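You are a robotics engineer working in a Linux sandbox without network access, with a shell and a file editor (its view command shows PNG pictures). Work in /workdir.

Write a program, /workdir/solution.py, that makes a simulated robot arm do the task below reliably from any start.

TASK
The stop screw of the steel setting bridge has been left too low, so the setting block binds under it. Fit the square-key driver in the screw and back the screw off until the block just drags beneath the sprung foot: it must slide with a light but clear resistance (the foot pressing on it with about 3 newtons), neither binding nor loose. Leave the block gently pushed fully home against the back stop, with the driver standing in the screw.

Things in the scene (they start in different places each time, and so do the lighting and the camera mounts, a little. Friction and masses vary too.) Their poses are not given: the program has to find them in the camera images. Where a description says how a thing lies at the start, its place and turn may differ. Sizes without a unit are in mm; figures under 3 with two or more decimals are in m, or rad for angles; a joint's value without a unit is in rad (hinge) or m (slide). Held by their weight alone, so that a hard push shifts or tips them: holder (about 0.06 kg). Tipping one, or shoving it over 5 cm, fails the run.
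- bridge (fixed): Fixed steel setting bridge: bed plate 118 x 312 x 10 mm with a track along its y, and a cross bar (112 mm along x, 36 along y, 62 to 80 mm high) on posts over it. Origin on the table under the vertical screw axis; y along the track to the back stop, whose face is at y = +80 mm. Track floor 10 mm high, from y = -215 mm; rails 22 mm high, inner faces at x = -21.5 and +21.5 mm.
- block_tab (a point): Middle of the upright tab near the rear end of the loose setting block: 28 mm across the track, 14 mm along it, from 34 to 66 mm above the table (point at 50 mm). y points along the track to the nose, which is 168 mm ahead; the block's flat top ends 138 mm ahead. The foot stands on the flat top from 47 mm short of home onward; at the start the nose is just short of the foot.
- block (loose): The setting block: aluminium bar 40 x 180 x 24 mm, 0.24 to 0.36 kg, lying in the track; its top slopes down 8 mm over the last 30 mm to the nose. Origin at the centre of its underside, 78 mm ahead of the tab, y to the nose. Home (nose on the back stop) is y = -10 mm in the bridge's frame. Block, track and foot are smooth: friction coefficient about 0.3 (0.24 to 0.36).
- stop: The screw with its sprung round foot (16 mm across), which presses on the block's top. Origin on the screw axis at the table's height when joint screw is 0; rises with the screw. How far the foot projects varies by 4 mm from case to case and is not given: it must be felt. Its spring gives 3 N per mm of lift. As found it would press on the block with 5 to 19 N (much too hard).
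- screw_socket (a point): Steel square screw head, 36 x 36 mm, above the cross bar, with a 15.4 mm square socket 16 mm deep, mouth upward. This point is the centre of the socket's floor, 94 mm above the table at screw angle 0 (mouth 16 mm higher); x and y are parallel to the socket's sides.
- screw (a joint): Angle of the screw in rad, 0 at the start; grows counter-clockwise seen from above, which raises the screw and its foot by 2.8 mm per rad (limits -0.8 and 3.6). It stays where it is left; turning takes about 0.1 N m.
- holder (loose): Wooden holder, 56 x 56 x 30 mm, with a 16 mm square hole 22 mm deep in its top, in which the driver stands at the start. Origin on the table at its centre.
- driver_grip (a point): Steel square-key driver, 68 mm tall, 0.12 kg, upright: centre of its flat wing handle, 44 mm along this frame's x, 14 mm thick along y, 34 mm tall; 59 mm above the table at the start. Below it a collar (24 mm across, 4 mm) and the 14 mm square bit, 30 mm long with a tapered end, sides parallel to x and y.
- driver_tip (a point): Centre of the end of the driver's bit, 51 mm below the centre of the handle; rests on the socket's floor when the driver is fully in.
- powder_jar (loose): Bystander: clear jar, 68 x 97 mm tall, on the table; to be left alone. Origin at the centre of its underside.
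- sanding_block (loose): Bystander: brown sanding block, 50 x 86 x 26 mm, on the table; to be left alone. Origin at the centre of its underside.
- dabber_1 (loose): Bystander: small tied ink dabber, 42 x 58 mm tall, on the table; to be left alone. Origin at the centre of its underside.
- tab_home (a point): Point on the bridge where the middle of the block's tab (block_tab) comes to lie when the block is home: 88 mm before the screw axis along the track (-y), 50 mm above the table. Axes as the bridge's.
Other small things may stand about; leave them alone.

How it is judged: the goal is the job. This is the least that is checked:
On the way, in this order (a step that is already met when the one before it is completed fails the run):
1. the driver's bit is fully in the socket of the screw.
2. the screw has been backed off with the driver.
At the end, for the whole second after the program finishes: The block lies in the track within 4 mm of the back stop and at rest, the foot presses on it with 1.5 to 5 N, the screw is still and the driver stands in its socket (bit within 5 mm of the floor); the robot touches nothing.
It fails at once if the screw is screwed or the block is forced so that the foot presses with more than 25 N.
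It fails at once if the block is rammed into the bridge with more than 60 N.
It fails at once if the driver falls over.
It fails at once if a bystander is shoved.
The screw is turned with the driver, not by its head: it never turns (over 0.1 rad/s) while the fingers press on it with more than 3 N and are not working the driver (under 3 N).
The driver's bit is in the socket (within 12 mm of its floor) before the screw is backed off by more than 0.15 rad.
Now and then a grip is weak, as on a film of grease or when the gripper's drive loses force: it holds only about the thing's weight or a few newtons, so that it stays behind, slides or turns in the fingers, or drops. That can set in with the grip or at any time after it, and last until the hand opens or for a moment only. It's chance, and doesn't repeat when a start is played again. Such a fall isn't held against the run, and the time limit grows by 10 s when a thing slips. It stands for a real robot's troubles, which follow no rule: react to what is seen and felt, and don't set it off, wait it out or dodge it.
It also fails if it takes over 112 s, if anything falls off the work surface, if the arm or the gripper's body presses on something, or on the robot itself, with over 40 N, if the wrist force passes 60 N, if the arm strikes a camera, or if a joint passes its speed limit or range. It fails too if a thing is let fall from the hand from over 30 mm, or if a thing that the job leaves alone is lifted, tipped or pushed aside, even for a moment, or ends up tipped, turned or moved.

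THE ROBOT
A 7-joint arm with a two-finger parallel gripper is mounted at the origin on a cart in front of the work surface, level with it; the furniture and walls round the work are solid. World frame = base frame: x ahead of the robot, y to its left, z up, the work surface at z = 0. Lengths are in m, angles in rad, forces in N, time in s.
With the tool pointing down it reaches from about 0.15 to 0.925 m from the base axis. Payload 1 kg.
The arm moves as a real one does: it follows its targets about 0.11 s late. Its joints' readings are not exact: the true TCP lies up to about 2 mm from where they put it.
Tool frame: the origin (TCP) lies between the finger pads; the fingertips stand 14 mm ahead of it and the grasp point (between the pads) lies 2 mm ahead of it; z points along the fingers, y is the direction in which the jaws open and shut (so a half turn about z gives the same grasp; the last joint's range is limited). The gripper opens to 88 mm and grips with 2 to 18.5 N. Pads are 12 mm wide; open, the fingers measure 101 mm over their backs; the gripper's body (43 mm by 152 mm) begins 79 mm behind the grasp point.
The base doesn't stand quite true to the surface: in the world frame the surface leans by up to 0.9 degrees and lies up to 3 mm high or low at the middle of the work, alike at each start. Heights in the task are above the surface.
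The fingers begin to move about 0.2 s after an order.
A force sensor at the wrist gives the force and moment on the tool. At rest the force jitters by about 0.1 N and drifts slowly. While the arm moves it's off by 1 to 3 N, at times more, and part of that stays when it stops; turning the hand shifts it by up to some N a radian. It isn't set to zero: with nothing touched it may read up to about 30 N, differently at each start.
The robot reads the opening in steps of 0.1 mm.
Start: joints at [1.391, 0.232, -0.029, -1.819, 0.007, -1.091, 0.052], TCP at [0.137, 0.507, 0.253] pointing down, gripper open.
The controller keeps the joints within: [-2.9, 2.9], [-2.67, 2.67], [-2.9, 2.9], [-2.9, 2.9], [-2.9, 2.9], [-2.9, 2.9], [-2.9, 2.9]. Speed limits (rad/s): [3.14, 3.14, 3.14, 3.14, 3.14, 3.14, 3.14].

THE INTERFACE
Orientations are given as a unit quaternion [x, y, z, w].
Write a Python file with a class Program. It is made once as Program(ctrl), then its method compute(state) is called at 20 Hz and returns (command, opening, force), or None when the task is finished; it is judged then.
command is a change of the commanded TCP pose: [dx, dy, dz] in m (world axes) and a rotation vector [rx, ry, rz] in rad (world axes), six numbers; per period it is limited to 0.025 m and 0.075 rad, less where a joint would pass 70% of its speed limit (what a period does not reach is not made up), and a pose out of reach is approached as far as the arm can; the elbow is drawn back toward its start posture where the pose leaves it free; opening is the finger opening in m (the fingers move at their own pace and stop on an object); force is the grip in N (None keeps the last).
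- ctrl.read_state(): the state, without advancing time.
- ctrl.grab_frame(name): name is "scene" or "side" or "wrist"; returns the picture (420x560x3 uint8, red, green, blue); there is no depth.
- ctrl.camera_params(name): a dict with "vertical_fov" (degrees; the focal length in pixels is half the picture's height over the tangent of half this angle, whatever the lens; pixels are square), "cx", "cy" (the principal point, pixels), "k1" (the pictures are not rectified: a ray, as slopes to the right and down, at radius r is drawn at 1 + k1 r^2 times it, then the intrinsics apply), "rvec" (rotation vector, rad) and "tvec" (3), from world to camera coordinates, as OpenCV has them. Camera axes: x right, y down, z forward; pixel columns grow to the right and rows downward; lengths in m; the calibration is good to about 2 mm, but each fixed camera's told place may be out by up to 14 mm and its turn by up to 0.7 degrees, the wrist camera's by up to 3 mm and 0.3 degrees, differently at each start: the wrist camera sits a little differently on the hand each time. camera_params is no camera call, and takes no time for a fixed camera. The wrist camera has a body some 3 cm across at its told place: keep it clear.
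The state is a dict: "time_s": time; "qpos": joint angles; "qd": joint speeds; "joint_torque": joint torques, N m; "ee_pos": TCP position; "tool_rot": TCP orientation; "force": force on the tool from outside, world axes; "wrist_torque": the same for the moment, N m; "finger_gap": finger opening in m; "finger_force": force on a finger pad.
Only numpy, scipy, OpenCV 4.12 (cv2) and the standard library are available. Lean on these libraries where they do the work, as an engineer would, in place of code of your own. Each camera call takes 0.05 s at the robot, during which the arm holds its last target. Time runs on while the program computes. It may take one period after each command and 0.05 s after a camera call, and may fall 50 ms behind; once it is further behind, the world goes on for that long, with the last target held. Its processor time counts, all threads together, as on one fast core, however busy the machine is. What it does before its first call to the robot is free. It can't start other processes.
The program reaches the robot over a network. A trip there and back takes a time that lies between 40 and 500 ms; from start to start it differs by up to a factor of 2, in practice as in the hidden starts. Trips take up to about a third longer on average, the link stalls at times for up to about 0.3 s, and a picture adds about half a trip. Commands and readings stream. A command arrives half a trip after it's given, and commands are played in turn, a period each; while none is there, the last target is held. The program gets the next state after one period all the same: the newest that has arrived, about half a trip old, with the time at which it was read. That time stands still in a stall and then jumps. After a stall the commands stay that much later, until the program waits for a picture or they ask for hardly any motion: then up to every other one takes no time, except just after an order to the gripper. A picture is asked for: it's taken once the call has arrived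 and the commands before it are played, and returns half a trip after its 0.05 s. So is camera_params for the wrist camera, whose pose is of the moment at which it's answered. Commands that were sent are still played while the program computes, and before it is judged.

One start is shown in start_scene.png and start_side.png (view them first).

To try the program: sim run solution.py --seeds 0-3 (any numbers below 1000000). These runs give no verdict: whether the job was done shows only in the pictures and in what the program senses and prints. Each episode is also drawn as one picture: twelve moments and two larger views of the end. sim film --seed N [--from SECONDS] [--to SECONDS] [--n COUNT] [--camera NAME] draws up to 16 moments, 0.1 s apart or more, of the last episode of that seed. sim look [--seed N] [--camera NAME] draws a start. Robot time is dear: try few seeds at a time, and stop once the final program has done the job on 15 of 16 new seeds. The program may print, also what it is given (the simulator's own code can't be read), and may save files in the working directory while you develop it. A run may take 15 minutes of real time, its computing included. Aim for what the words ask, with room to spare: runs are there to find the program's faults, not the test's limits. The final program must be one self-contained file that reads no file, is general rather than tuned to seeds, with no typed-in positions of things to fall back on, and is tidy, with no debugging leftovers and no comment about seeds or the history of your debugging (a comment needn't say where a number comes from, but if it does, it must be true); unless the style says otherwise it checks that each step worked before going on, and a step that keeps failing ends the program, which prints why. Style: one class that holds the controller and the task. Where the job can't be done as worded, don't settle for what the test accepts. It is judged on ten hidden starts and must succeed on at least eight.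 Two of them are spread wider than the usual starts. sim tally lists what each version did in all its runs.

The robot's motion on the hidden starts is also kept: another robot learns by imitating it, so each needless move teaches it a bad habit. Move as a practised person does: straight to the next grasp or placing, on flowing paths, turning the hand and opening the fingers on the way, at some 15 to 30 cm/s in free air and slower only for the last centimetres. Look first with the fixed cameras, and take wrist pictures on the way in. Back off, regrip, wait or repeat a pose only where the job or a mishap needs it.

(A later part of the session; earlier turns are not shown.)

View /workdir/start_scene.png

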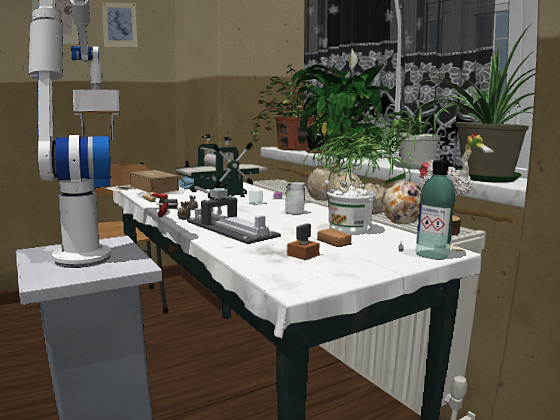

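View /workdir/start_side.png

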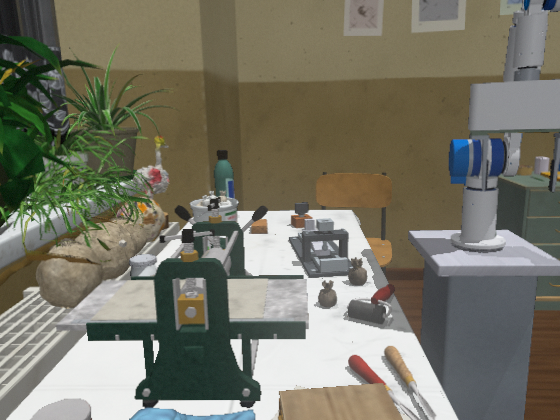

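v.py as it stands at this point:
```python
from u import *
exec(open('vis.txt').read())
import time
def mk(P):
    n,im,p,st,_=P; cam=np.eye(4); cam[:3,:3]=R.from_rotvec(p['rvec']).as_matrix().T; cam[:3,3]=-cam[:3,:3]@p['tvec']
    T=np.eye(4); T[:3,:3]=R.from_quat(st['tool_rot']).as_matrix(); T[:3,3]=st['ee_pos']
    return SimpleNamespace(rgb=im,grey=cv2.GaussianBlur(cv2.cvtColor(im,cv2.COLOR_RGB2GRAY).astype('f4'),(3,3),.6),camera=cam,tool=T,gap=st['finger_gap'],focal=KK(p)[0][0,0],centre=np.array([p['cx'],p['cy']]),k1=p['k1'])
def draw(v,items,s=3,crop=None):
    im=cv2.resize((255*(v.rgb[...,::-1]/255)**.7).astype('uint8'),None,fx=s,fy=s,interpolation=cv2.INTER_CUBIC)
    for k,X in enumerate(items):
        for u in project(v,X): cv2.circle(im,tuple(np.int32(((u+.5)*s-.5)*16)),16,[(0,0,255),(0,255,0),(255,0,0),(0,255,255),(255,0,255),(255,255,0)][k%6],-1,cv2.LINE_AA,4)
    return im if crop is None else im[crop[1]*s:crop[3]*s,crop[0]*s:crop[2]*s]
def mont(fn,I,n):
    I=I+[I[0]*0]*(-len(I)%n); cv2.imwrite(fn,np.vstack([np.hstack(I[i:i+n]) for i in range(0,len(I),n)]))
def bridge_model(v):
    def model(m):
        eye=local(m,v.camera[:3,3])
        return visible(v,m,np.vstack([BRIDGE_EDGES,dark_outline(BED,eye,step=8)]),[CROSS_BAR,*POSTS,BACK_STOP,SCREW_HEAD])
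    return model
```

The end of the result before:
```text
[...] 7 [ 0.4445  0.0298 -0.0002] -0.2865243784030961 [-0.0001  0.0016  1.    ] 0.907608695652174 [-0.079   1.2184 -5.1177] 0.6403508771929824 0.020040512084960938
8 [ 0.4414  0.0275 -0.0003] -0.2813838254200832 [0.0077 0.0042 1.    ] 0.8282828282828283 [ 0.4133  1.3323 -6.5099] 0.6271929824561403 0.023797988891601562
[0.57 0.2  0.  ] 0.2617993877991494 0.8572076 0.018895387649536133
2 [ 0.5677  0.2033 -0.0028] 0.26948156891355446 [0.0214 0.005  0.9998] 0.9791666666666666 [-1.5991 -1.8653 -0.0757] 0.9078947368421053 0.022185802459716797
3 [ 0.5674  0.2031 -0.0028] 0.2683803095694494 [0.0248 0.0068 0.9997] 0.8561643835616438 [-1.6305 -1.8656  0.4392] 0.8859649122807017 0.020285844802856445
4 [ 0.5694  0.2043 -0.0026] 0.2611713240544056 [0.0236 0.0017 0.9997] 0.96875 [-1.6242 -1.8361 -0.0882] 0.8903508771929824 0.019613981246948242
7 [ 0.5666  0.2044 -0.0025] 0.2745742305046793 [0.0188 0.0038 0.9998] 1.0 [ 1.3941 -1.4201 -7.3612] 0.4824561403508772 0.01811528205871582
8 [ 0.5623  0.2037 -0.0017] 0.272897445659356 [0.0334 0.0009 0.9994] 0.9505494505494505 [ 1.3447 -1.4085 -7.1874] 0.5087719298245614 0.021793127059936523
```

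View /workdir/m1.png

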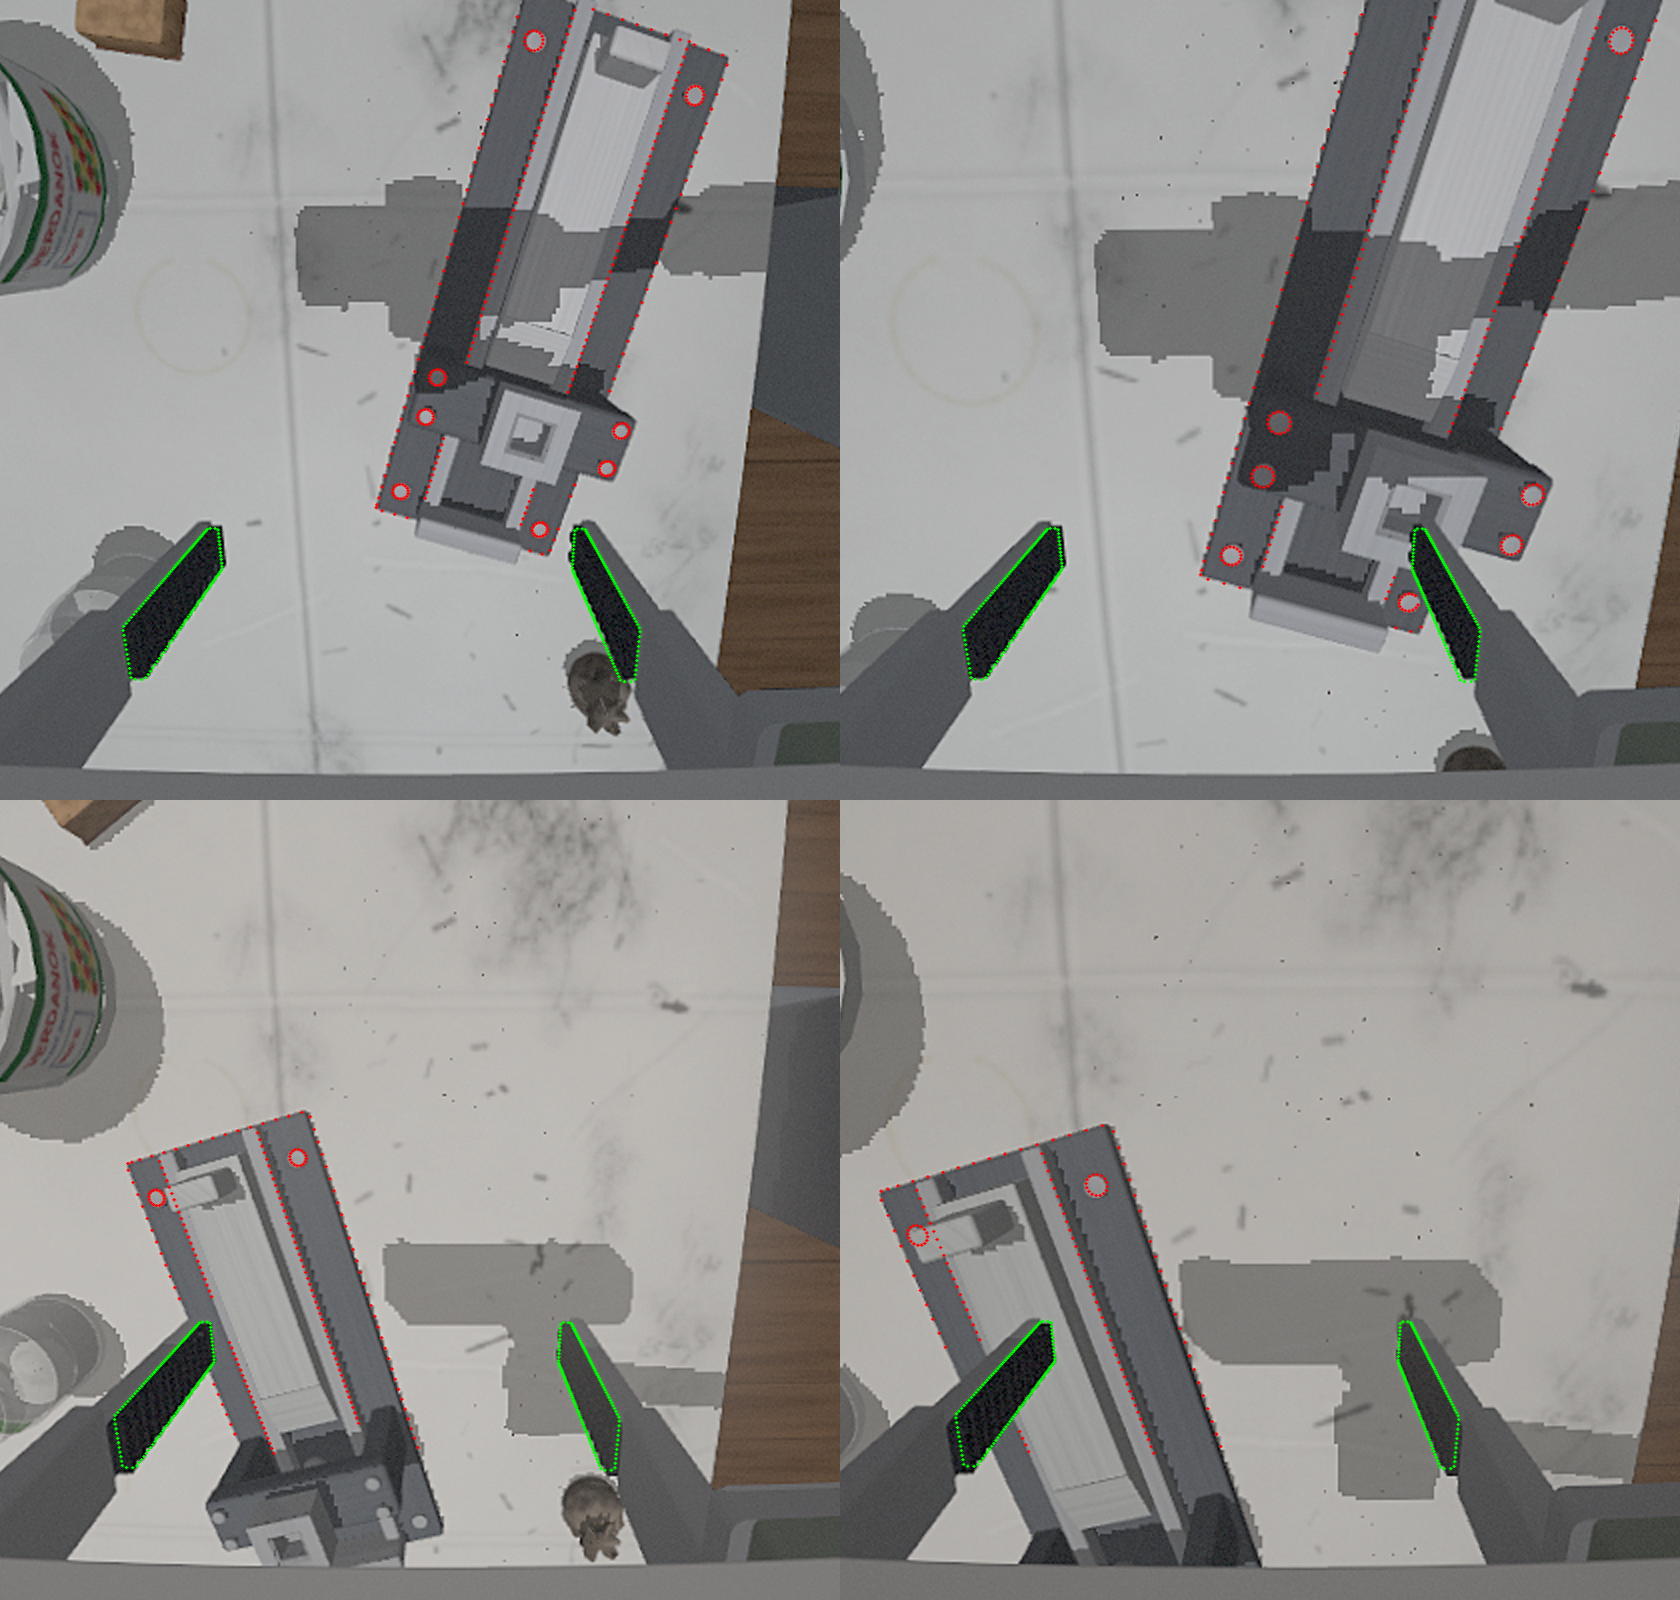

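```bash
cd /workdir; (cat vis.txt base.txt; echo "from numpy import array"; sed -n '/^def KK/,/^def back/p' u.py | head -2; sed -n '/^def mk/,/^def draw/p' v.py | head -n -1; sed -n '/^def bridge_model/,$p' v.py) > head2.txt; cat head2.txt > e2.py; cat >> e2.py <<'E'
class Program(Base):
    name='e2'
    def look(s,b):
        yield from s.wait(.5); s.pic(); v=mk(s.pics[-1])
        s.b,su=fit(v,v.grey,bridge_model(v),shifted(b),[.01,.01,.005,.05,.01,.01],[10,6,3,2]); print(s.b[:3,3],su)
    def run(s):
        s.pic('scene'); v=mk(s.pics[-1]); c=np.array([.55,0,0])
        b,sc=scan(v,BRIDGE_TEMPLATE,c,.35,.01,np.radians(np.arange(-90,91,6))); d=c-v.camera[:3,3]
        h,sh=scan(v,DRIVER_PROFILE,c+[.3,0,0],.6,.008,[np.arctan2(d[1],d[0])])
        yield from s.move(carry(b,[0,-.05,.24]),heading(b)-np.pi/2); yield from s.wait(.4); s.pic(); v=mk(s.pics[-1])
        b,sc=scan(v,BRIDGE_FROM_ABOVE,b[:3,3],.12,.005,heading(b)+np.radians(np.arange(-21,22,3)))
        b,su=fit(v,v.grey,bridge_model(v),shifted(b),[.01,.01,.005,.05,.01,.01],[10,6,3,2]); print(sc,su,b[:3,3],heading(b))
        y=heading(b)-np.pi/2
        yield from s.move(carry(b,[0,-.03,.17]),y); yield from s.look(b)
        yield from s.move(s.pos,y+np.pi/2); yield from s.look(b)
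        yield from s.move(s.pos,y+np.pi); yield from s.look(b)
        yield from s.move(h[:3,3]+[0,.04,.17],-np.pi/2); yield from s.wait(.4); s.pic(); v=mk(s.pics[-1])
        h,sh=scan(v,DRIVER_TEMPLATE,h[:3,3],.13,.003,np.radians(np.arange(-180,0,6))); print(h[:3,3],heading(h),sh)
        yield from s.move(carry(h,[-.02,0,.115]),heading(h)); yield from s.wait(.4); s.pic()
        yield from s.move(carry(b,[0,-.213,.12]),y); yield from s.wait(.4); s.pic()
        s.gap=0; yield from s.wait(1.); 
        yield from s.move(carry(b,[0,-.213,.060]),y,v=.08); yield from s.wait(.7)
        s.tag='push'; f0=s.st['force'].copy(); u=-.213; ax=b[:3,1]; peak=0
        while u<-.094:
            f=-(s.st['force']-f0)@ax
            if u<-.108: peak=f; u+=.0004
            else: u+=.0001
            if f>30 or f>peak+8: break
            yield s.to(carry(b,[0,u,.06]),y)
        yield from s.wait(1); s.tag='off'
        yield from s.move(carry(b,[0,-.12,.06]),v=.02); yield from s.wait(.5); s.pic()
        s.pics.append(b)
E
sim run e2.py --seeds 2-5
```

```text
seed 2: ran (50.65 s, 0.06 s of it while the program computed)
  peaks (forces smoothed over 0.04 s; joint_speed as a share of its limit): {'wrist_N': 12.6, 'joint_speed': 0.43}
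  printed:
    0.8096743 0.8950617283950617 [ 0.601739    0.09453365 -0.00474278] -0.24583106097811863
    [ 0.60196142  0.09574152 -0.00597399] 0.8703071672354948
    [ 0.59840447  0.09139181 -0.00501757] 0.8846153846153846
    [ 0.60132789  0.08738886 -0.00602313] 0.9957805907172996
    [ 0.383 -0.246  0.   ] -3.036872898470133 0.94983184
    1399
seed 3: ran (51.42 s, 0.06 s of it while the program computed)
  peaks (forces smoothed over 0.04 s; joint_speed as a share of its limit): {'wrist_N': 13.97, 'joint_speed': 0.61}
  printed:
    0.8623536 0.88125 [ 0.54441412  0.15396483 -0.00137762] 0.04950534550994534
    [ 0.54425684  0.15468468 -0.00264029] 0.9050847457627119
    [ 0.54277535  0.15284061 -0.00228087] 0.7993630573248408
    [ 0.54314704  0.15060063 -0.00400024] 0.9426229508196722
    [ 0.516 -0.339  0.   ] -0.4188790204786391 0.9836136
    1400
seed 4: ran (52.28 s, 0.05 s of it while the program computed)
  peaks (forces smoothed over 0.04 s; joint_speed as a share of its limit): {'wrist_N': 12.36, 'joint_speed': 0.43}
  printed:
    0.91107655 0.9475308641975309 [ 0.56009905  0.01491816 -0.00635301] -0.2483507932999612
    [ 0.56030337  0.01584605 -0.0073621 ] 0.9081632653061225
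    [ 0.5592163   0.01457462 -0.00682555] 0.940251572327044
    [ 0.55878871  0.01287473 -0.00829386] 0.9711934156378601
    [ 0.402 -0.292  0.   ] -2.6179938779914944 0.9178791
    1406
seed 5: ran (51.25 s)
  peaks (forces smoothed over 0.04 s; joint_speed as a share of its limit): {'wrist_N': 11.06, 'joint_speed': 0.54}
  printed:
    0.87622565 0.8742138364779874 [ 0.60251924  0.10470266 -0.00537493] -0.1304373040987943
    [ 0.60284803  0.10561111 -0.00664435] 0.9112627986348123
    [ 0.60445311  0.10443548 -0.00611211] 0.94375
    [ 0.6041562   0.10579214 -0.00701034] 0.9838709677419355
    [ 0.531 -0.4    0.   ] -0.10471975511965978 0.9794961
    1402
seed 2 drawn, picture: /workdir/pics/film_8_2.png
seed 3 drawn, picture: /workdir/pics/film_8_3.png
seed 4 drawn, picture: /workdir/pics/film_8_4.png
seed 5 drawn, picture: /workdir/pics/film_8_5.png
4 run
```

```bash
cd /workdir; cat > t2.py <<'E'
from v import *
pp=[];I=[]
for f in ['1399','1400','1406','1402']:
    L,P=pickle.load(open('d/e2_%s.pkl'%f,'rb')); b=P[-1]
    L=[l for l in L if l['tag']=='push']; F=(col(L,'force')-L[0]['force'])@b[:3,:3]; M=(col(L,'wrist_torque')-L[0]['wrist_torque'])@b[:3,:3]; e=local(b,col(L,'ee_pos'))*1000
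    pp+=[('F xyz, Mx*10',e[:,1],np.c_[F*[1,-1,1],M[:,0]*-10])]
    print(np.c_[col(L,'time_s'),local(b,col(L,'cmd'))[:,1]*1000,e,F,M][-50::3])
    I+=[(255*(P[i][1][...,::-1]/255)**.7).astype('uint8') for i in (1,6,7)]
plot('m0.png',pp,H=400); mont('m1.png',I,3)
E
python t2.py
```

View /workdir/m0.png

View /workdir/m1.png

```text
[[  44.4833  -96.9       1.2368 -107.5937   61.0354   -0.622   -10.8351    5.0035   -1.8494    0.0518    0.0248]
 [  44.6417  -96.6       1.2643 -107.2706   61.0572   -0.521   -10.841     4.7916   -1.8252    0.0685    0.0115]
 [  44.7833  -96.3       1.254  -107.044    61.0535   -0.4115  -10.6635    4.9807   -1.8007    0.0845    0.0106]
 [  44.9167  -96.        1.2601 -106.7706   61.0641   -0.8222  -10.793     5.1031   -1.8303    0.0963    0.0212]
 [  45.0917  -95.7       1.2485 -106.4621   61.0615   -0.6521  -10.6369    5.1375   -1.8377    0.0819    0.0107]
 [  45.225   -95.4       1.2561 -106.2185   61.0723   -0.9877  -10.914     5.1705   -1.8642    0.1042    0.0161]
 [  45.375   -95.1       1.2584 -105.9133   61.0786   -0.7466  -10.6272    4.9073   -1.8335    0.087     0.0133]
 [  45.4917  -94.8       1.2603 -105.733    61.0829   -0.884   -10.6793    4.8995   -1.8468    0.1166    0.0061]
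 [  45.6917  -94.5       1.2577 -105.3551   61.0791   -0.6899  -11.0146    5.1572   -1.8556    0.0949    0.0236]
 [  45.8417  -94.2       1.2491 -105.0703   61.0896   -0.8589  -10.5892    5.1085   -1.8372    0.1069    0.0001]
 [  45.9833  -94.        1.2528 -104.8245   61.0918   -0.7592  -10.9641    5.2629   -1.8784    0.1024    0.0224]
 [  46.1333  -94.        1.257  -104.5891   61.0979   -0.7174  -11.1201    5.2418   -1.8955    0.1051    0.0199]
 [  46.2917  -94.        1.2579 -104.5776   61.0995   -0.6229  -11.372     5.1762   -1.9241    0.1034    0.0183]
 [  46.4333  -94.        1.253  -104.5617   61.0992   -0.6692  -11.4843    5.1787   -1.929     0.1084    0.0145]
 [  46.5833  -94.        1.2499 -104.583    61.0884   -0.6377  -11.3572    5.198    -1.9322    0.1051    0.0201]
 [  46.7333  -94.        1.2466 -104.5788   61.0912   -0.5605  -11.258     5.1968   -1.9268    0.1108    0.0072]
 [  46.8917  -94.        1.2517 -104.5808   61.0958   -0.6197  -11.3166    5.2135   -1.9269    0.1119    0.0109]]
[[  45.0667  -96.9      -0.2741 -102.5981   60.7882    0.9148  -10.8553   -0.1123   -1.8415   -0.1766   -0.0561]
 [  45.225   -96.6      -0.2807 -102.5902   60.7993    0.9446  -11.1202   -0.5975   -1.9105   -0.1872   -0.0513]
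 [  45.3833  -96.3      -0.2867 -102.5846   60.8056    1.0699  -11.4058   -0.9115   -1.9549   -0.198    -0.0464]
 [  45.525   -96.       -0.2932 -102.5749   60.8148    0.9964  -11.5964   -1.184    -2.005    -0.1866   -0.0573]
 [  45.675   -95.7      -0.3143 -102.5849   60.8214    1.0463  -11.9576   -1.4057   -2.0567   -0.1956   -0.0574]
 [  45.8417  -95.4      -0.3198 -102.5713   60.841     1.1667  -12.0973   -1.6122   -2.1052   -0.2181   -0.0735]
 [  45.9833  -95.1      -0.331  -102.5562   60.8588    1.3498  -12.3188   -1.6112   -2.147    -0.2106   -0.0531]
 [  46.1333  -94.8      -0.3469 -102.555    60.8635    1.0497  -12.6483   -1.5778   -2.1975   -0.2167   -0.0549]
 [  46.2833  -94.5      -0.3445 -102.5425   60.9002    1.2765  -12.9704   -1.5956   -2.2384   -0.2195   -0.052 ]
 [  46.4333  -94.2      -0.353  -102.538    60.9148    1.332   -13.32     -1.5609   -2.2812   -0.2262   -0.0535]
 [  46.575   -94.       -0.3677 -102.527    60.924     1.3935  -13.4904   -1.688    -2.3236   -0.2284   -0.0629]
 [  46.7167  -94.       -0.3733 -102.5423   60.95      1.4687  -13.8191   -1.4193   -2.3671   -0.221    -0.0549]
 [  46.8833  -94.       -0.3774 -102.5175   60.964     1.4492  -14.089    -1.4413   -2.4239   -0.2385   -0.0601]
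 [  47.025   -94.       -0.393  -102.522    60.9607    1.4545  -14.1274   -1.3929   -2.4114   -0.2251   -0.0563]
 [  47.1833  -94.       -0.3934 -102.5027   60.9726    1.5028  -14.1169   -1.3692   -2.4007   -0.2343   -0.0547]
 [  47.325   -94.       -0.3993 -102.5162   60.9675    1.4743  -14.0999   -1.4214   -2.4058   -0.2335   -0.067 ]
 [  47.475   -94.       -0.3919 -102.5096   60.9681    1.4842  -14.008    -1.3477   -2.4074   -0.2424   -0.0582]]
[[  45.675   -96.9      -0.9861 -102.801    61.0337    0.0579   -8.9778    2.2301   -1.4206    0.0227   -0.0348]
 [  45.8667  -96.6      -0.9951 -102.4013   61.0348    0.1268   -8.9599    2.2087   -1.4172    0.019    -0.0324]
 [  45.9917  -96.3      -0.9947 -102.2463   61.0374   -0.0693   -9.2351    2.31     -1.4877    0.0306   -0.0377]
 [  46.1667  -96.       -1.0062 -102.2394   61.0311   -0.0794   -9.8727    2.2071   -1.591     0.0082   -0.0357]
 [  46.2833  -95.7      -0.995  -102.2178   61.0384   -0.0721  -10.3353    2.1985   -1.6679    0.0044   -0.0299]
 [  46.4667  -95.4      -0.987  -102.217    61.0481   -0.0176  -10.8958    2.3269   -1.7851    0.0091   -0.0361]
 [  46.6     -95.1      -0.9971 -102.2136   61.0414   -0.1002  -10.9039    2.2293   -1.7867    0.0059   -0.0378]
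 [  46.75    -94.8      -0.991  -102.2052   61.049     0.0456  -11.0987    2.2705   -1.8197    0.0098   -0.0345]
 [  46.8667  -94.5      -0.9927 -102.1989   61.0536    0.0981  -11.2148    2.2653   -1.8624    0.0011   -0.0329]
 [  47.0667  -94.2      -1.0003 -102.1987   61.0476    0.2007  -11.7093    2.1961   -1.9292   -0.0123   -0.0329]
 [  47.1917  -94.       -0.9984 -102.1928   61.0478    0.1169  -12.1234    2.205    -1.9546   -0.0253   -0.0216]
 [  47.3667  -94.       -1.006  -102.1817   61.0568    0.0309  -12.4555    2.1814   -2.0232   -0.0181   -0.0382]
 [  47.5083  -94.       -1.0149 -102.1919   61.0466    0.0707  -12.8168    2.0334   -2.0681   -0.0248   -0.0307]
 [  47.6667  -94.       -1.0117 -102.1916   61.0527    0.0941  -12.8154    2.1973   -2.0876   -0.0251   -0.0348]
 [  47.8167  -94.       -1.0159 -102.1883   61.0512    0.1626  -12.791     2.1928   -2.0698   -0.0133   -0.0345]
 [  47.9667  -94.       -1.0161 -102.1935   61.0536    0.127   -12.8039    2.2264   -2.0776   -0.0192   -0.0278]
 [  48.1     -94.       -1.0084 -102.1933   61.0512    0.1103  -12.7344    2.2036   -2.0682   -0.0193   -0.0362]]
[[  45.0583  -96.9      -0.8881 -100.5725   60.8327    0.0258   -7.0854    1.122    -1.1655   -0.0111   -0.0386]
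 [  45.2     -96.6      -0.885  -100.5661   60.8421   -0.1721   -7.4461    1.3614   -1.23      0.0167   -0.0389]
 [  45.35    -96.3      -0.8912 -100.5418   60.8328   -0.0799   -7.8914    1.2963   -1.2998    0.0281   -0.0356]
 [  45.5     -96.       -0.8923 -100.5533   60.8384   -0.1436   -8.2802    1.2322   -1.3687    0.0193   -0.0343]
 [  45.65    -95.7      -0.8931 -100.543    60.8401   -0.1295   -8.7571    1.3009   -1.4585    0.0155   -0.0372]
 [  45.7917  -95.4      -0.8922 -100.5181   60.8462   -0.2197   -9.2219    1.3386   -1.5108    0.0208   -0.0338]
 [  45.9583  -95.1      -0.8917 -100.5263   60.8454   -0.1768   -9.6754    1.6061   -1.6067    0.0255   -0.0398]
 [  46.1083  -94.8      -0.8848 -100.5133   60.849    -0.2279  -10.0168    1.5707   -1.6746    0.0168   -0.0535]
 [  46.2583  -94.5      -0.8871 -100.5175   60.8501   -0.2264  -10.662     1.6192   -1.7525    0.0204   -0.0415]
 [  46.4     -94.2      -0.8921 -100.5042   60.8475   -0.3066  -10.9748    1.7346   -1.8209    0.0282   -0.0517]
 [  46.5583  -94.       -0.8897 -100.4938   60.8481   -0.1556  -11.0343    1.8215   -1.8304    0.0244   -0.043 ]
 [  46.7083  -94.       -0.8962 -100.4876   60.8546   -0.1615  -11.2296    1.5928   -1.8785    0.0254   -0.0359]
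 [  46.85    -94.       -0.9038 -100.4903   60.8448   -0.1955  -11.3553    1.6131   -1.8907    0.021    -0.048 ]
 [  47.0083  -94.       -0.8977 -100.4954   60.8507   -0.1779  -11.3713    1.6695   -1.8754    0.0179   -0.0324]
 [  47.1417  -94.       -0.8839 -100.4867   60.8599   -0.2281  -11.282     1.6838   -1.8844    0.0194   -0.0465]
 [  47.2917  -94.       -0.8973 -100.4878   60.8522   -0.2752  -11.3518    1.6793   -1.8901    0.0147   -0.0461]
 [  47.425   -94.       -0.9007 -100.4922   60.8421   -0.2558  -11.3271    1.7755   -1.8892    0.0104   -0.0498]]
```

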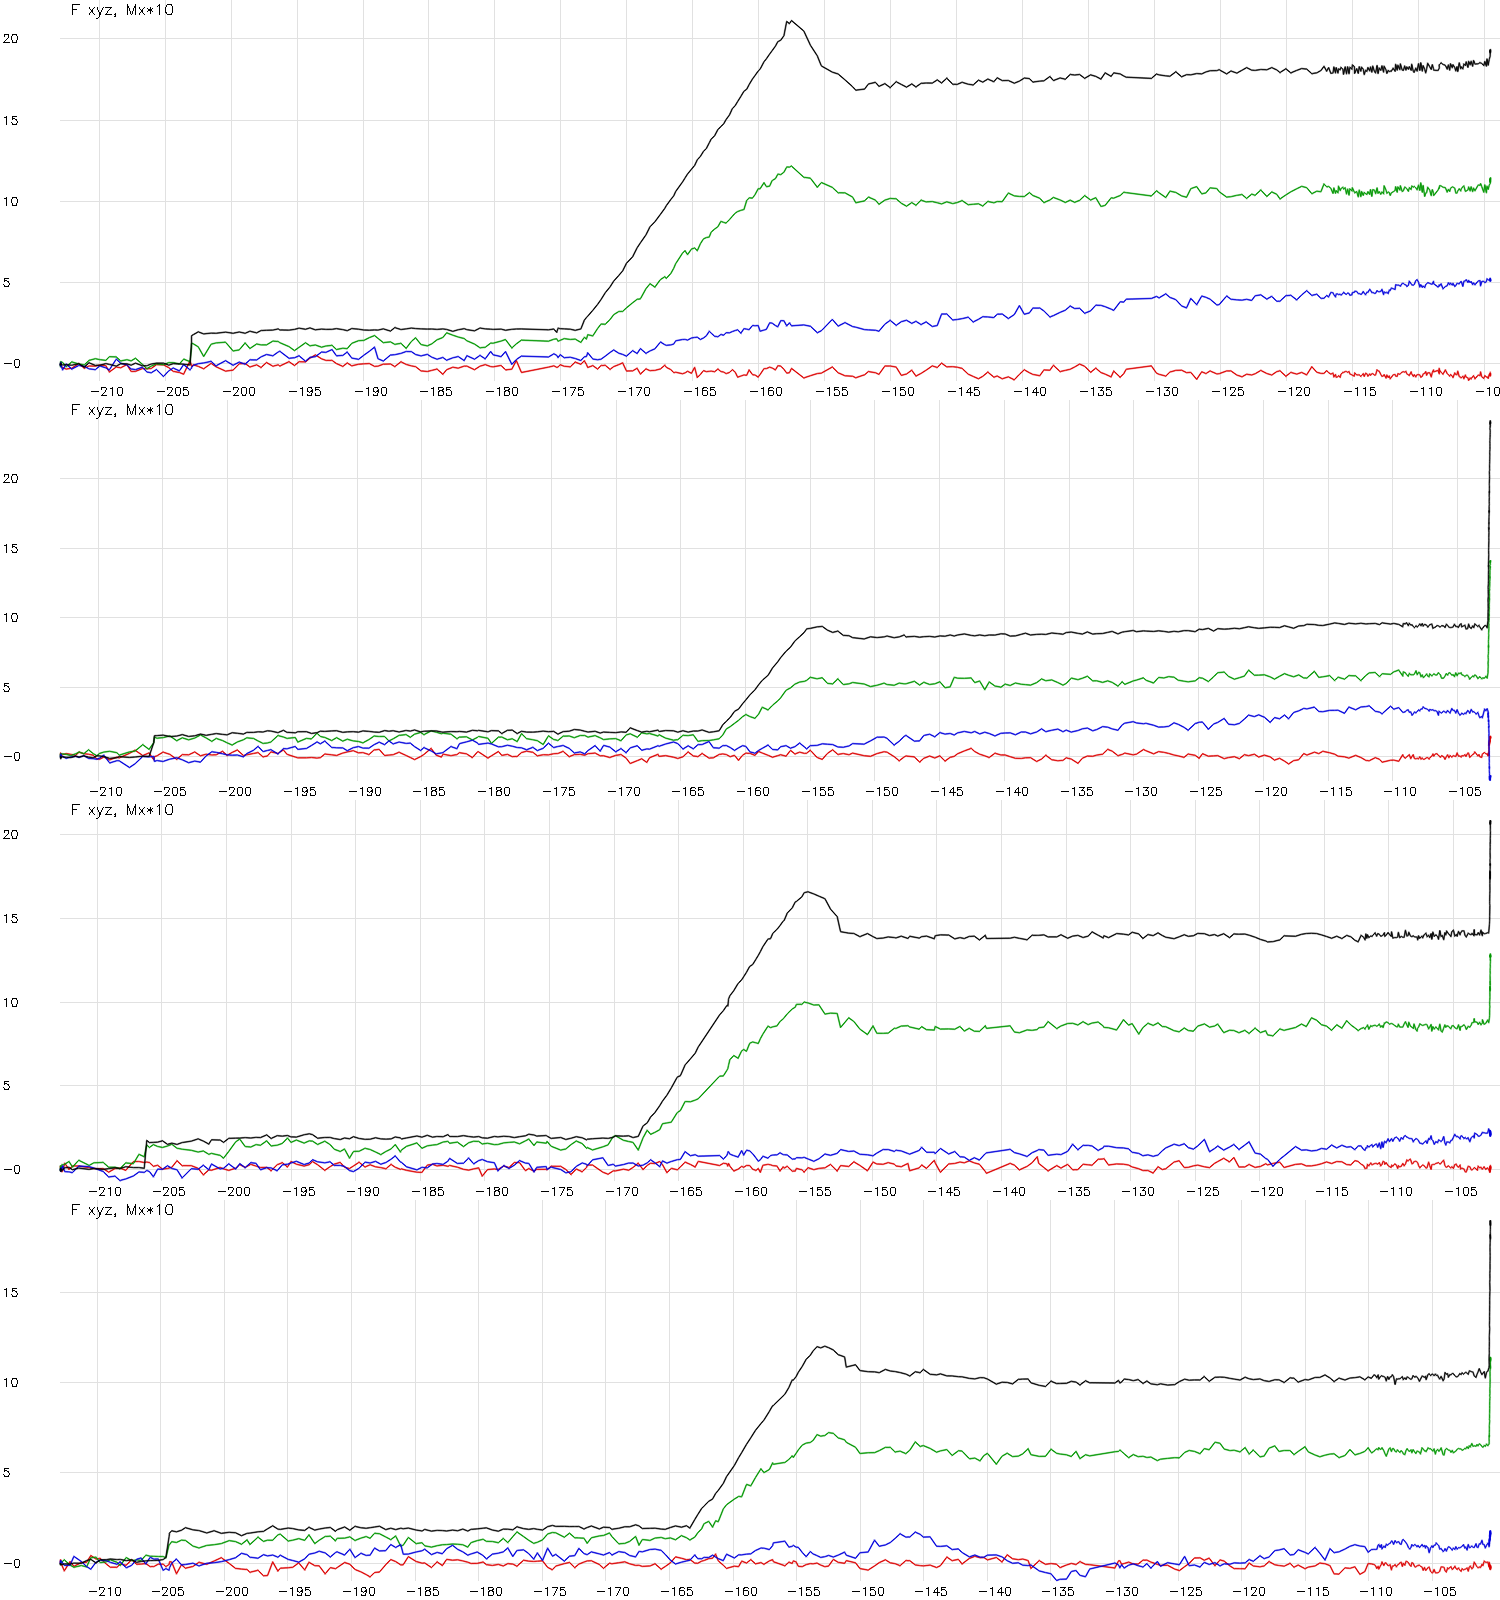

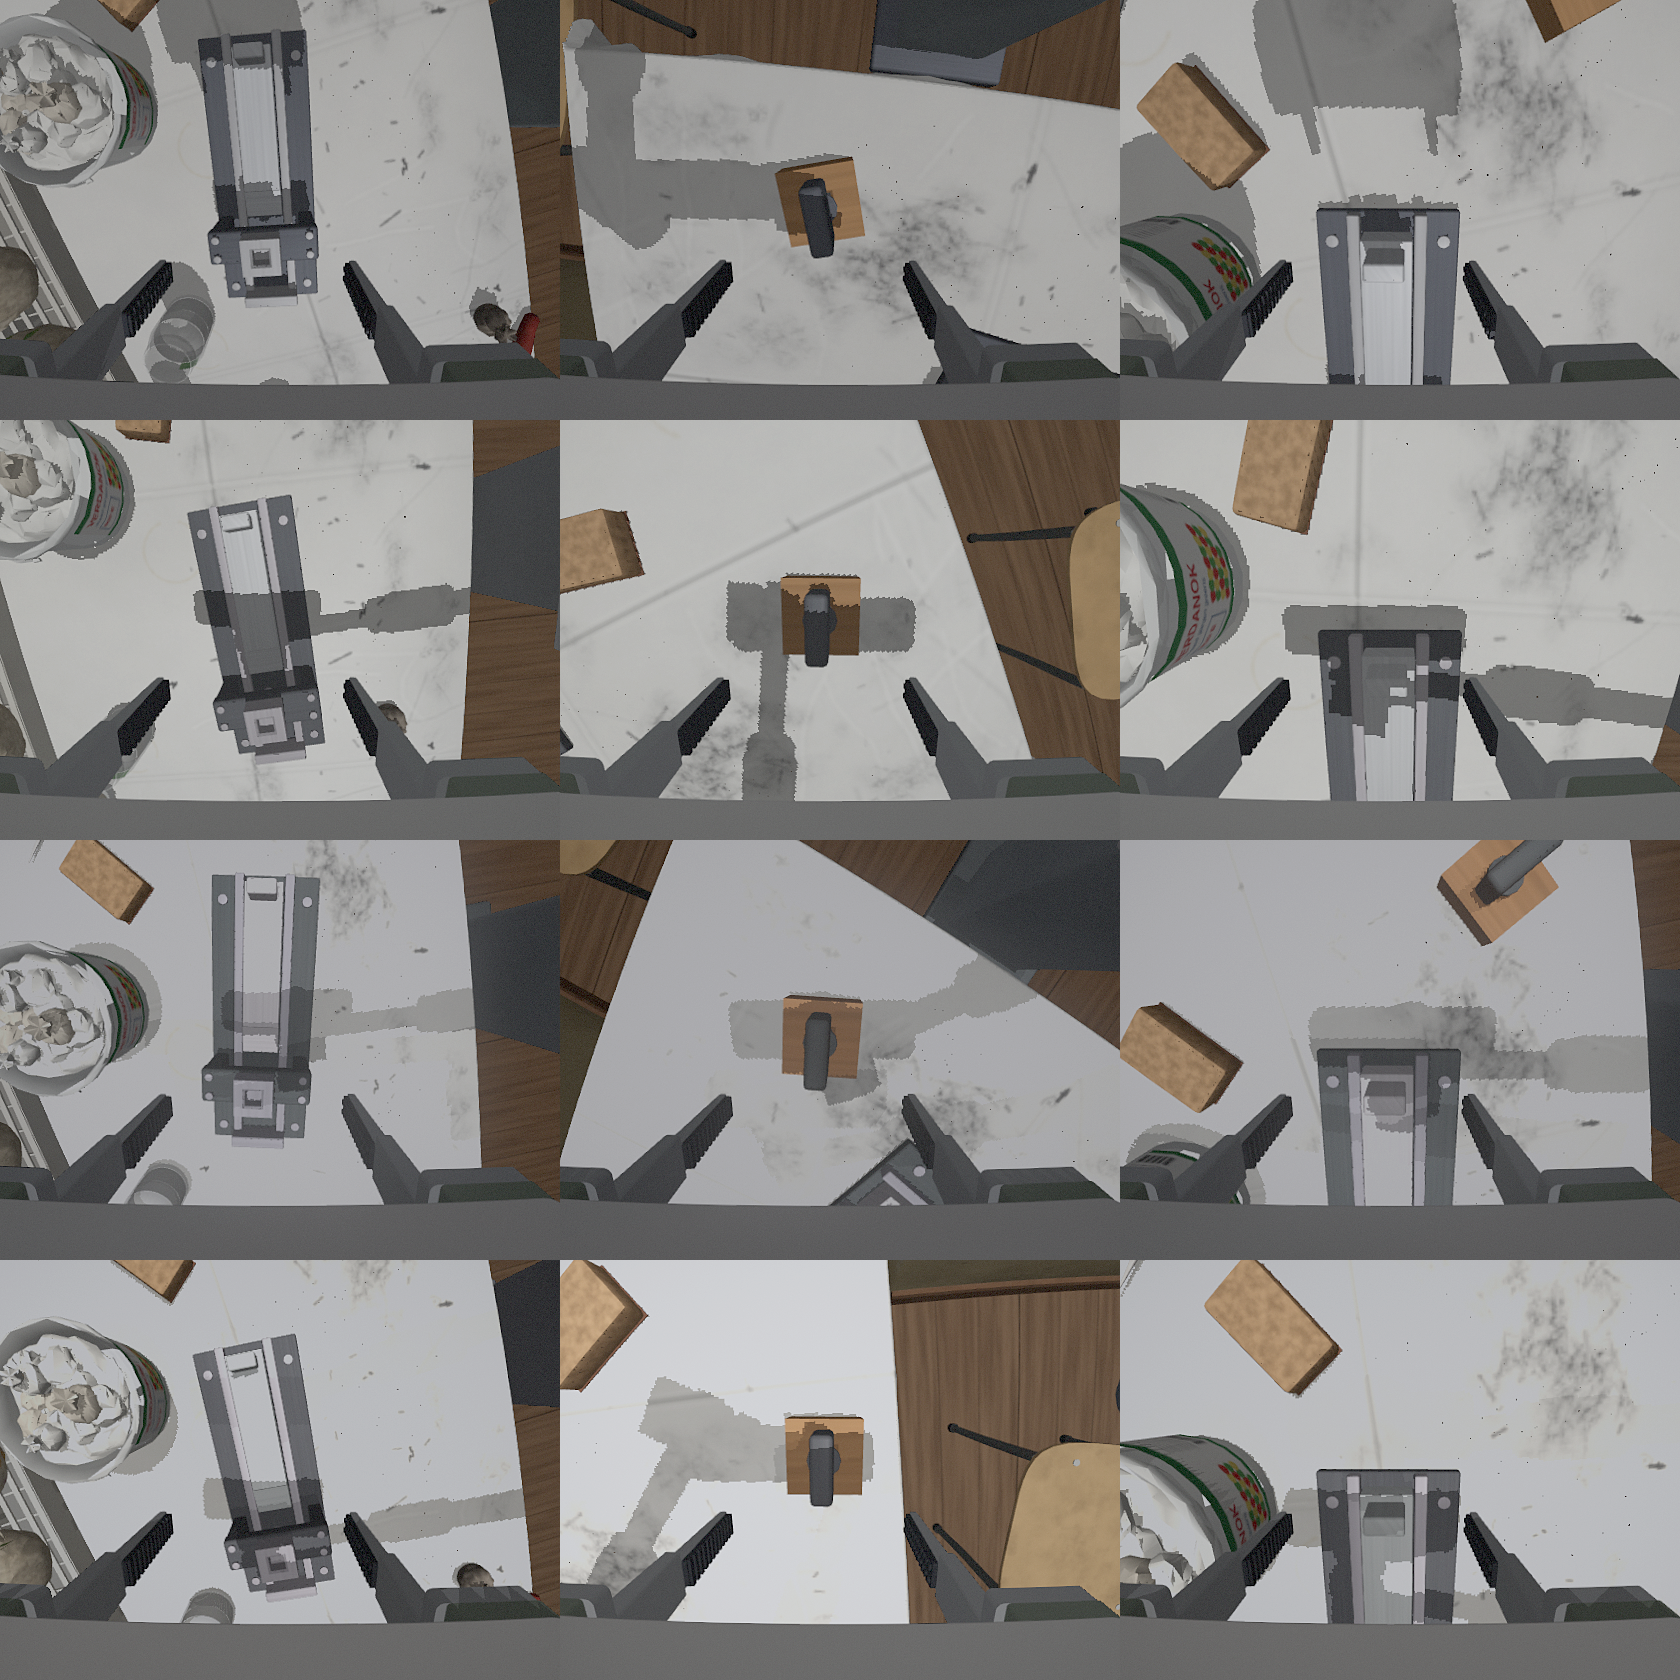

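```bash
cd /workdir; cat > t3.py <<'E'
from v import *
import copy
D=[]
for f in ['1399','1400','1406','1402']:
    L,P=pickle.load(open('d/e2_%s.pkl'%f,'rb')); D.append(([mk(P[i]) for i in (1,2,3,4,7)],P[-1],[mk(P[i]) for i in (1,5,6)]))
def corr(v,d):
    w=copy.copy(v); m=np.linalg.inv(v.tool)@v.camera; m[:3,:3]=R.from_rotvec(d[3:]).as_matrix()@m[:3,:3]; m[:3,3]+=d[:3]; w.camera=v.tool@m; return w
def pads(gap,g):
    wf,wb,th,root,tip,fo=g; face=gap/2/MM+fo; back=face+th
    ring=[(wf,back,root),(wf,back,tip),(wf,face,tip),(-wb,face,tip),(-wb,face,root),(-wb,back,root)]
    one=np.vstack([edge(ring[i],ring[i-1],np.linalg.norm(np.subtract(ring[i],ring[i-1]))/(n+.5)) for i,n in enumerate([11,40,2,11,40,2])])
    return np.vstack([one,one[:,::-1]*(1,-1,1)])
def bred(g):
    bx,by0,by1,bz,br,cx,cy,cz,cr,rx=g
    B=[(x,y,bz,br) for x in(-bx,bx) for y in(by0,by1)]+[(x,y,cz,cr) for x in(-cx,cx) for y in(-cy,cy)]
    return np.vstack([edge((rx,-213,22),(rx,78,22),4),edge((-rx,78,22),(-rx,-213,22),4)]+[bright_disc(*b) for b in B])
g0=np.array([5.5,5.5,2.5,-33,11,0, 47,-190,80,12,5,48.5,10.5,82,4,31.5])
x=np.r_[g0*0,np.zeros(12*4)]
for k,(V,b,W) in enumerate(D):
    v=V[0]; f,_=fit(v,v.grey,lambda m:pad_edges(v.gap),shifted(v.tool),[.003]*3,[8,4,2]); x[16+12*k:19+12*k]=-local(v.tool,f[:3,3])*1000
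def un(x,k): y=x[16+12*k:28+12*k]/1000; return y[:6],D[k][1]@pose(y[6:9],y[9],y[10:])
def head(v,m): return np.vstack([bright_rectangle(-18,-18,18,18,110,2)])
for reach in (8,4,2,2):
    O=[];g=g0+x[:16]
    for k,(V,b,W) in enumerate(D):
        d,m=un(x,k)
        for v in V:
            w=corr(v,d); eye=local(m,w.camera[:3,3]); ex=dark_outline(BED,eye,step=8); S=np.vstack([bred(g[6:]),ex])
            keep=in_sight(w,carry(m,S[:,0]))&~hidden(S[:,0],eye,[CROSS_BAR,*POSTS,BACK_STOP,SCREW_HEAD])
            px,n,c=find_edges(w,w.grey,carry(m,S),reach); keep&=c>.04; O.append((k,v,0,ex,keep,px,n))
        for v in W:
            w=corr(v,d); px,n,c=find_edges(w,w.grey,carry(v.tool,pads(v.gap,g[:6])),reach); O.append((k,v,1,None,c>.04,px,n))
    def res(x,split=False):
        g=g0+x[:16]; out=[]; B=bred(g[6:])[:,0]; Pd=pads(.088,g[:6])[:,0]
        for k,v,t,ex,keep,px,n in O:
            d,m=un(x,k); w=corr(v,d); X=carry(v.tool,Pd) if t else carry(m,np.vstack([B,ex[:,0]]))
            out.append(((project(w,X)-px)*n).sum(1)[keep])
        if split: return out
        return np.r_[np.concatenate(out),(x[0]-x[1])*.5,x[5]*.5,np.concatenate([x[16+12*k:22+12*k]*[.3,.3,.3,.15,.15,.15] for k in range(4)])]
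    x=least_squares(res,x,loss='cauchy',f_scale=max(reach/5,.4),max_nfev=12,diff_step=None).x
print(g0+x[:16]); print(x[16:].reshape(4,12)); print([round(float(np.median(abs(r))),2) for r in res(x,True)])
for k in range(4): print(un(x,k)[1][:3,2:].T)
pickle.dump(x,open('cal.pkl','wb'))
E
time python t3.py
```

```text
[   5.5233    7.5887    1.1791  -33.9646   18.1043    1.6134   46.0304 -189.8516   78.4592   13.8449    5.0705   47.0561   10.0071   85.3689
    3.689    31.2236]
[[ 3.2864 -0.1393  0.4117  2.7738 -1.3147 -2.5961  0.603  -3.0305  0.5274  3.4542 12.8495 -6.2856]
 [ 0.5666 -0.0424  1.8909 -2.6961  0.9735  3.5415 -0.5201 -1.2593 -1.8247 -1.4977  9.5886 -9.013 ]
 [ 0.1853  0.0248 -1.6303 -1.1194  0.5983  1.7598 -0.3066 -0.7056  2.3297  0.1746 11.5346 -5.2332]
 [-1.2162 -0.6565 -0.5015  0.5761 -0.2408 -1.554   0.8079  0.7947  1.2029  3.0212  8.665  -9.5631]]
[0.15, 0.13, 0.28, 0.15, 0.14, 0.14, 0.13, 0.15, 0.14, 0.16, 0.23, 0.18, 0.28, 0.14, 0.13, 0.13, 0.12, 0.12, 0.11, 0.17, 0.23, 0.15, 0.13, 0.16, 0.11, 0.11, 0.18, 0.12, 0.16, 0.13, 0.18, 0.14]
[[ 0.0177 -0.0012  0.9998]
 [ 0.6016  0.0915 -0.0042]]
[[ 0.0174  0.      0.9998]
 [ 0.5439  0.1527 -0.0032]]
[[ 0.0187 -0.0007  0.9998]
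 [ 0.5597  0.0143 -0.004 ]]
[[ 0.0174  0.0003  0.9998]
 [ 0.6035  0.1054 -0.0042]]

real	0m9.012s
user	0m27.863s
sys	0m0.132s
```

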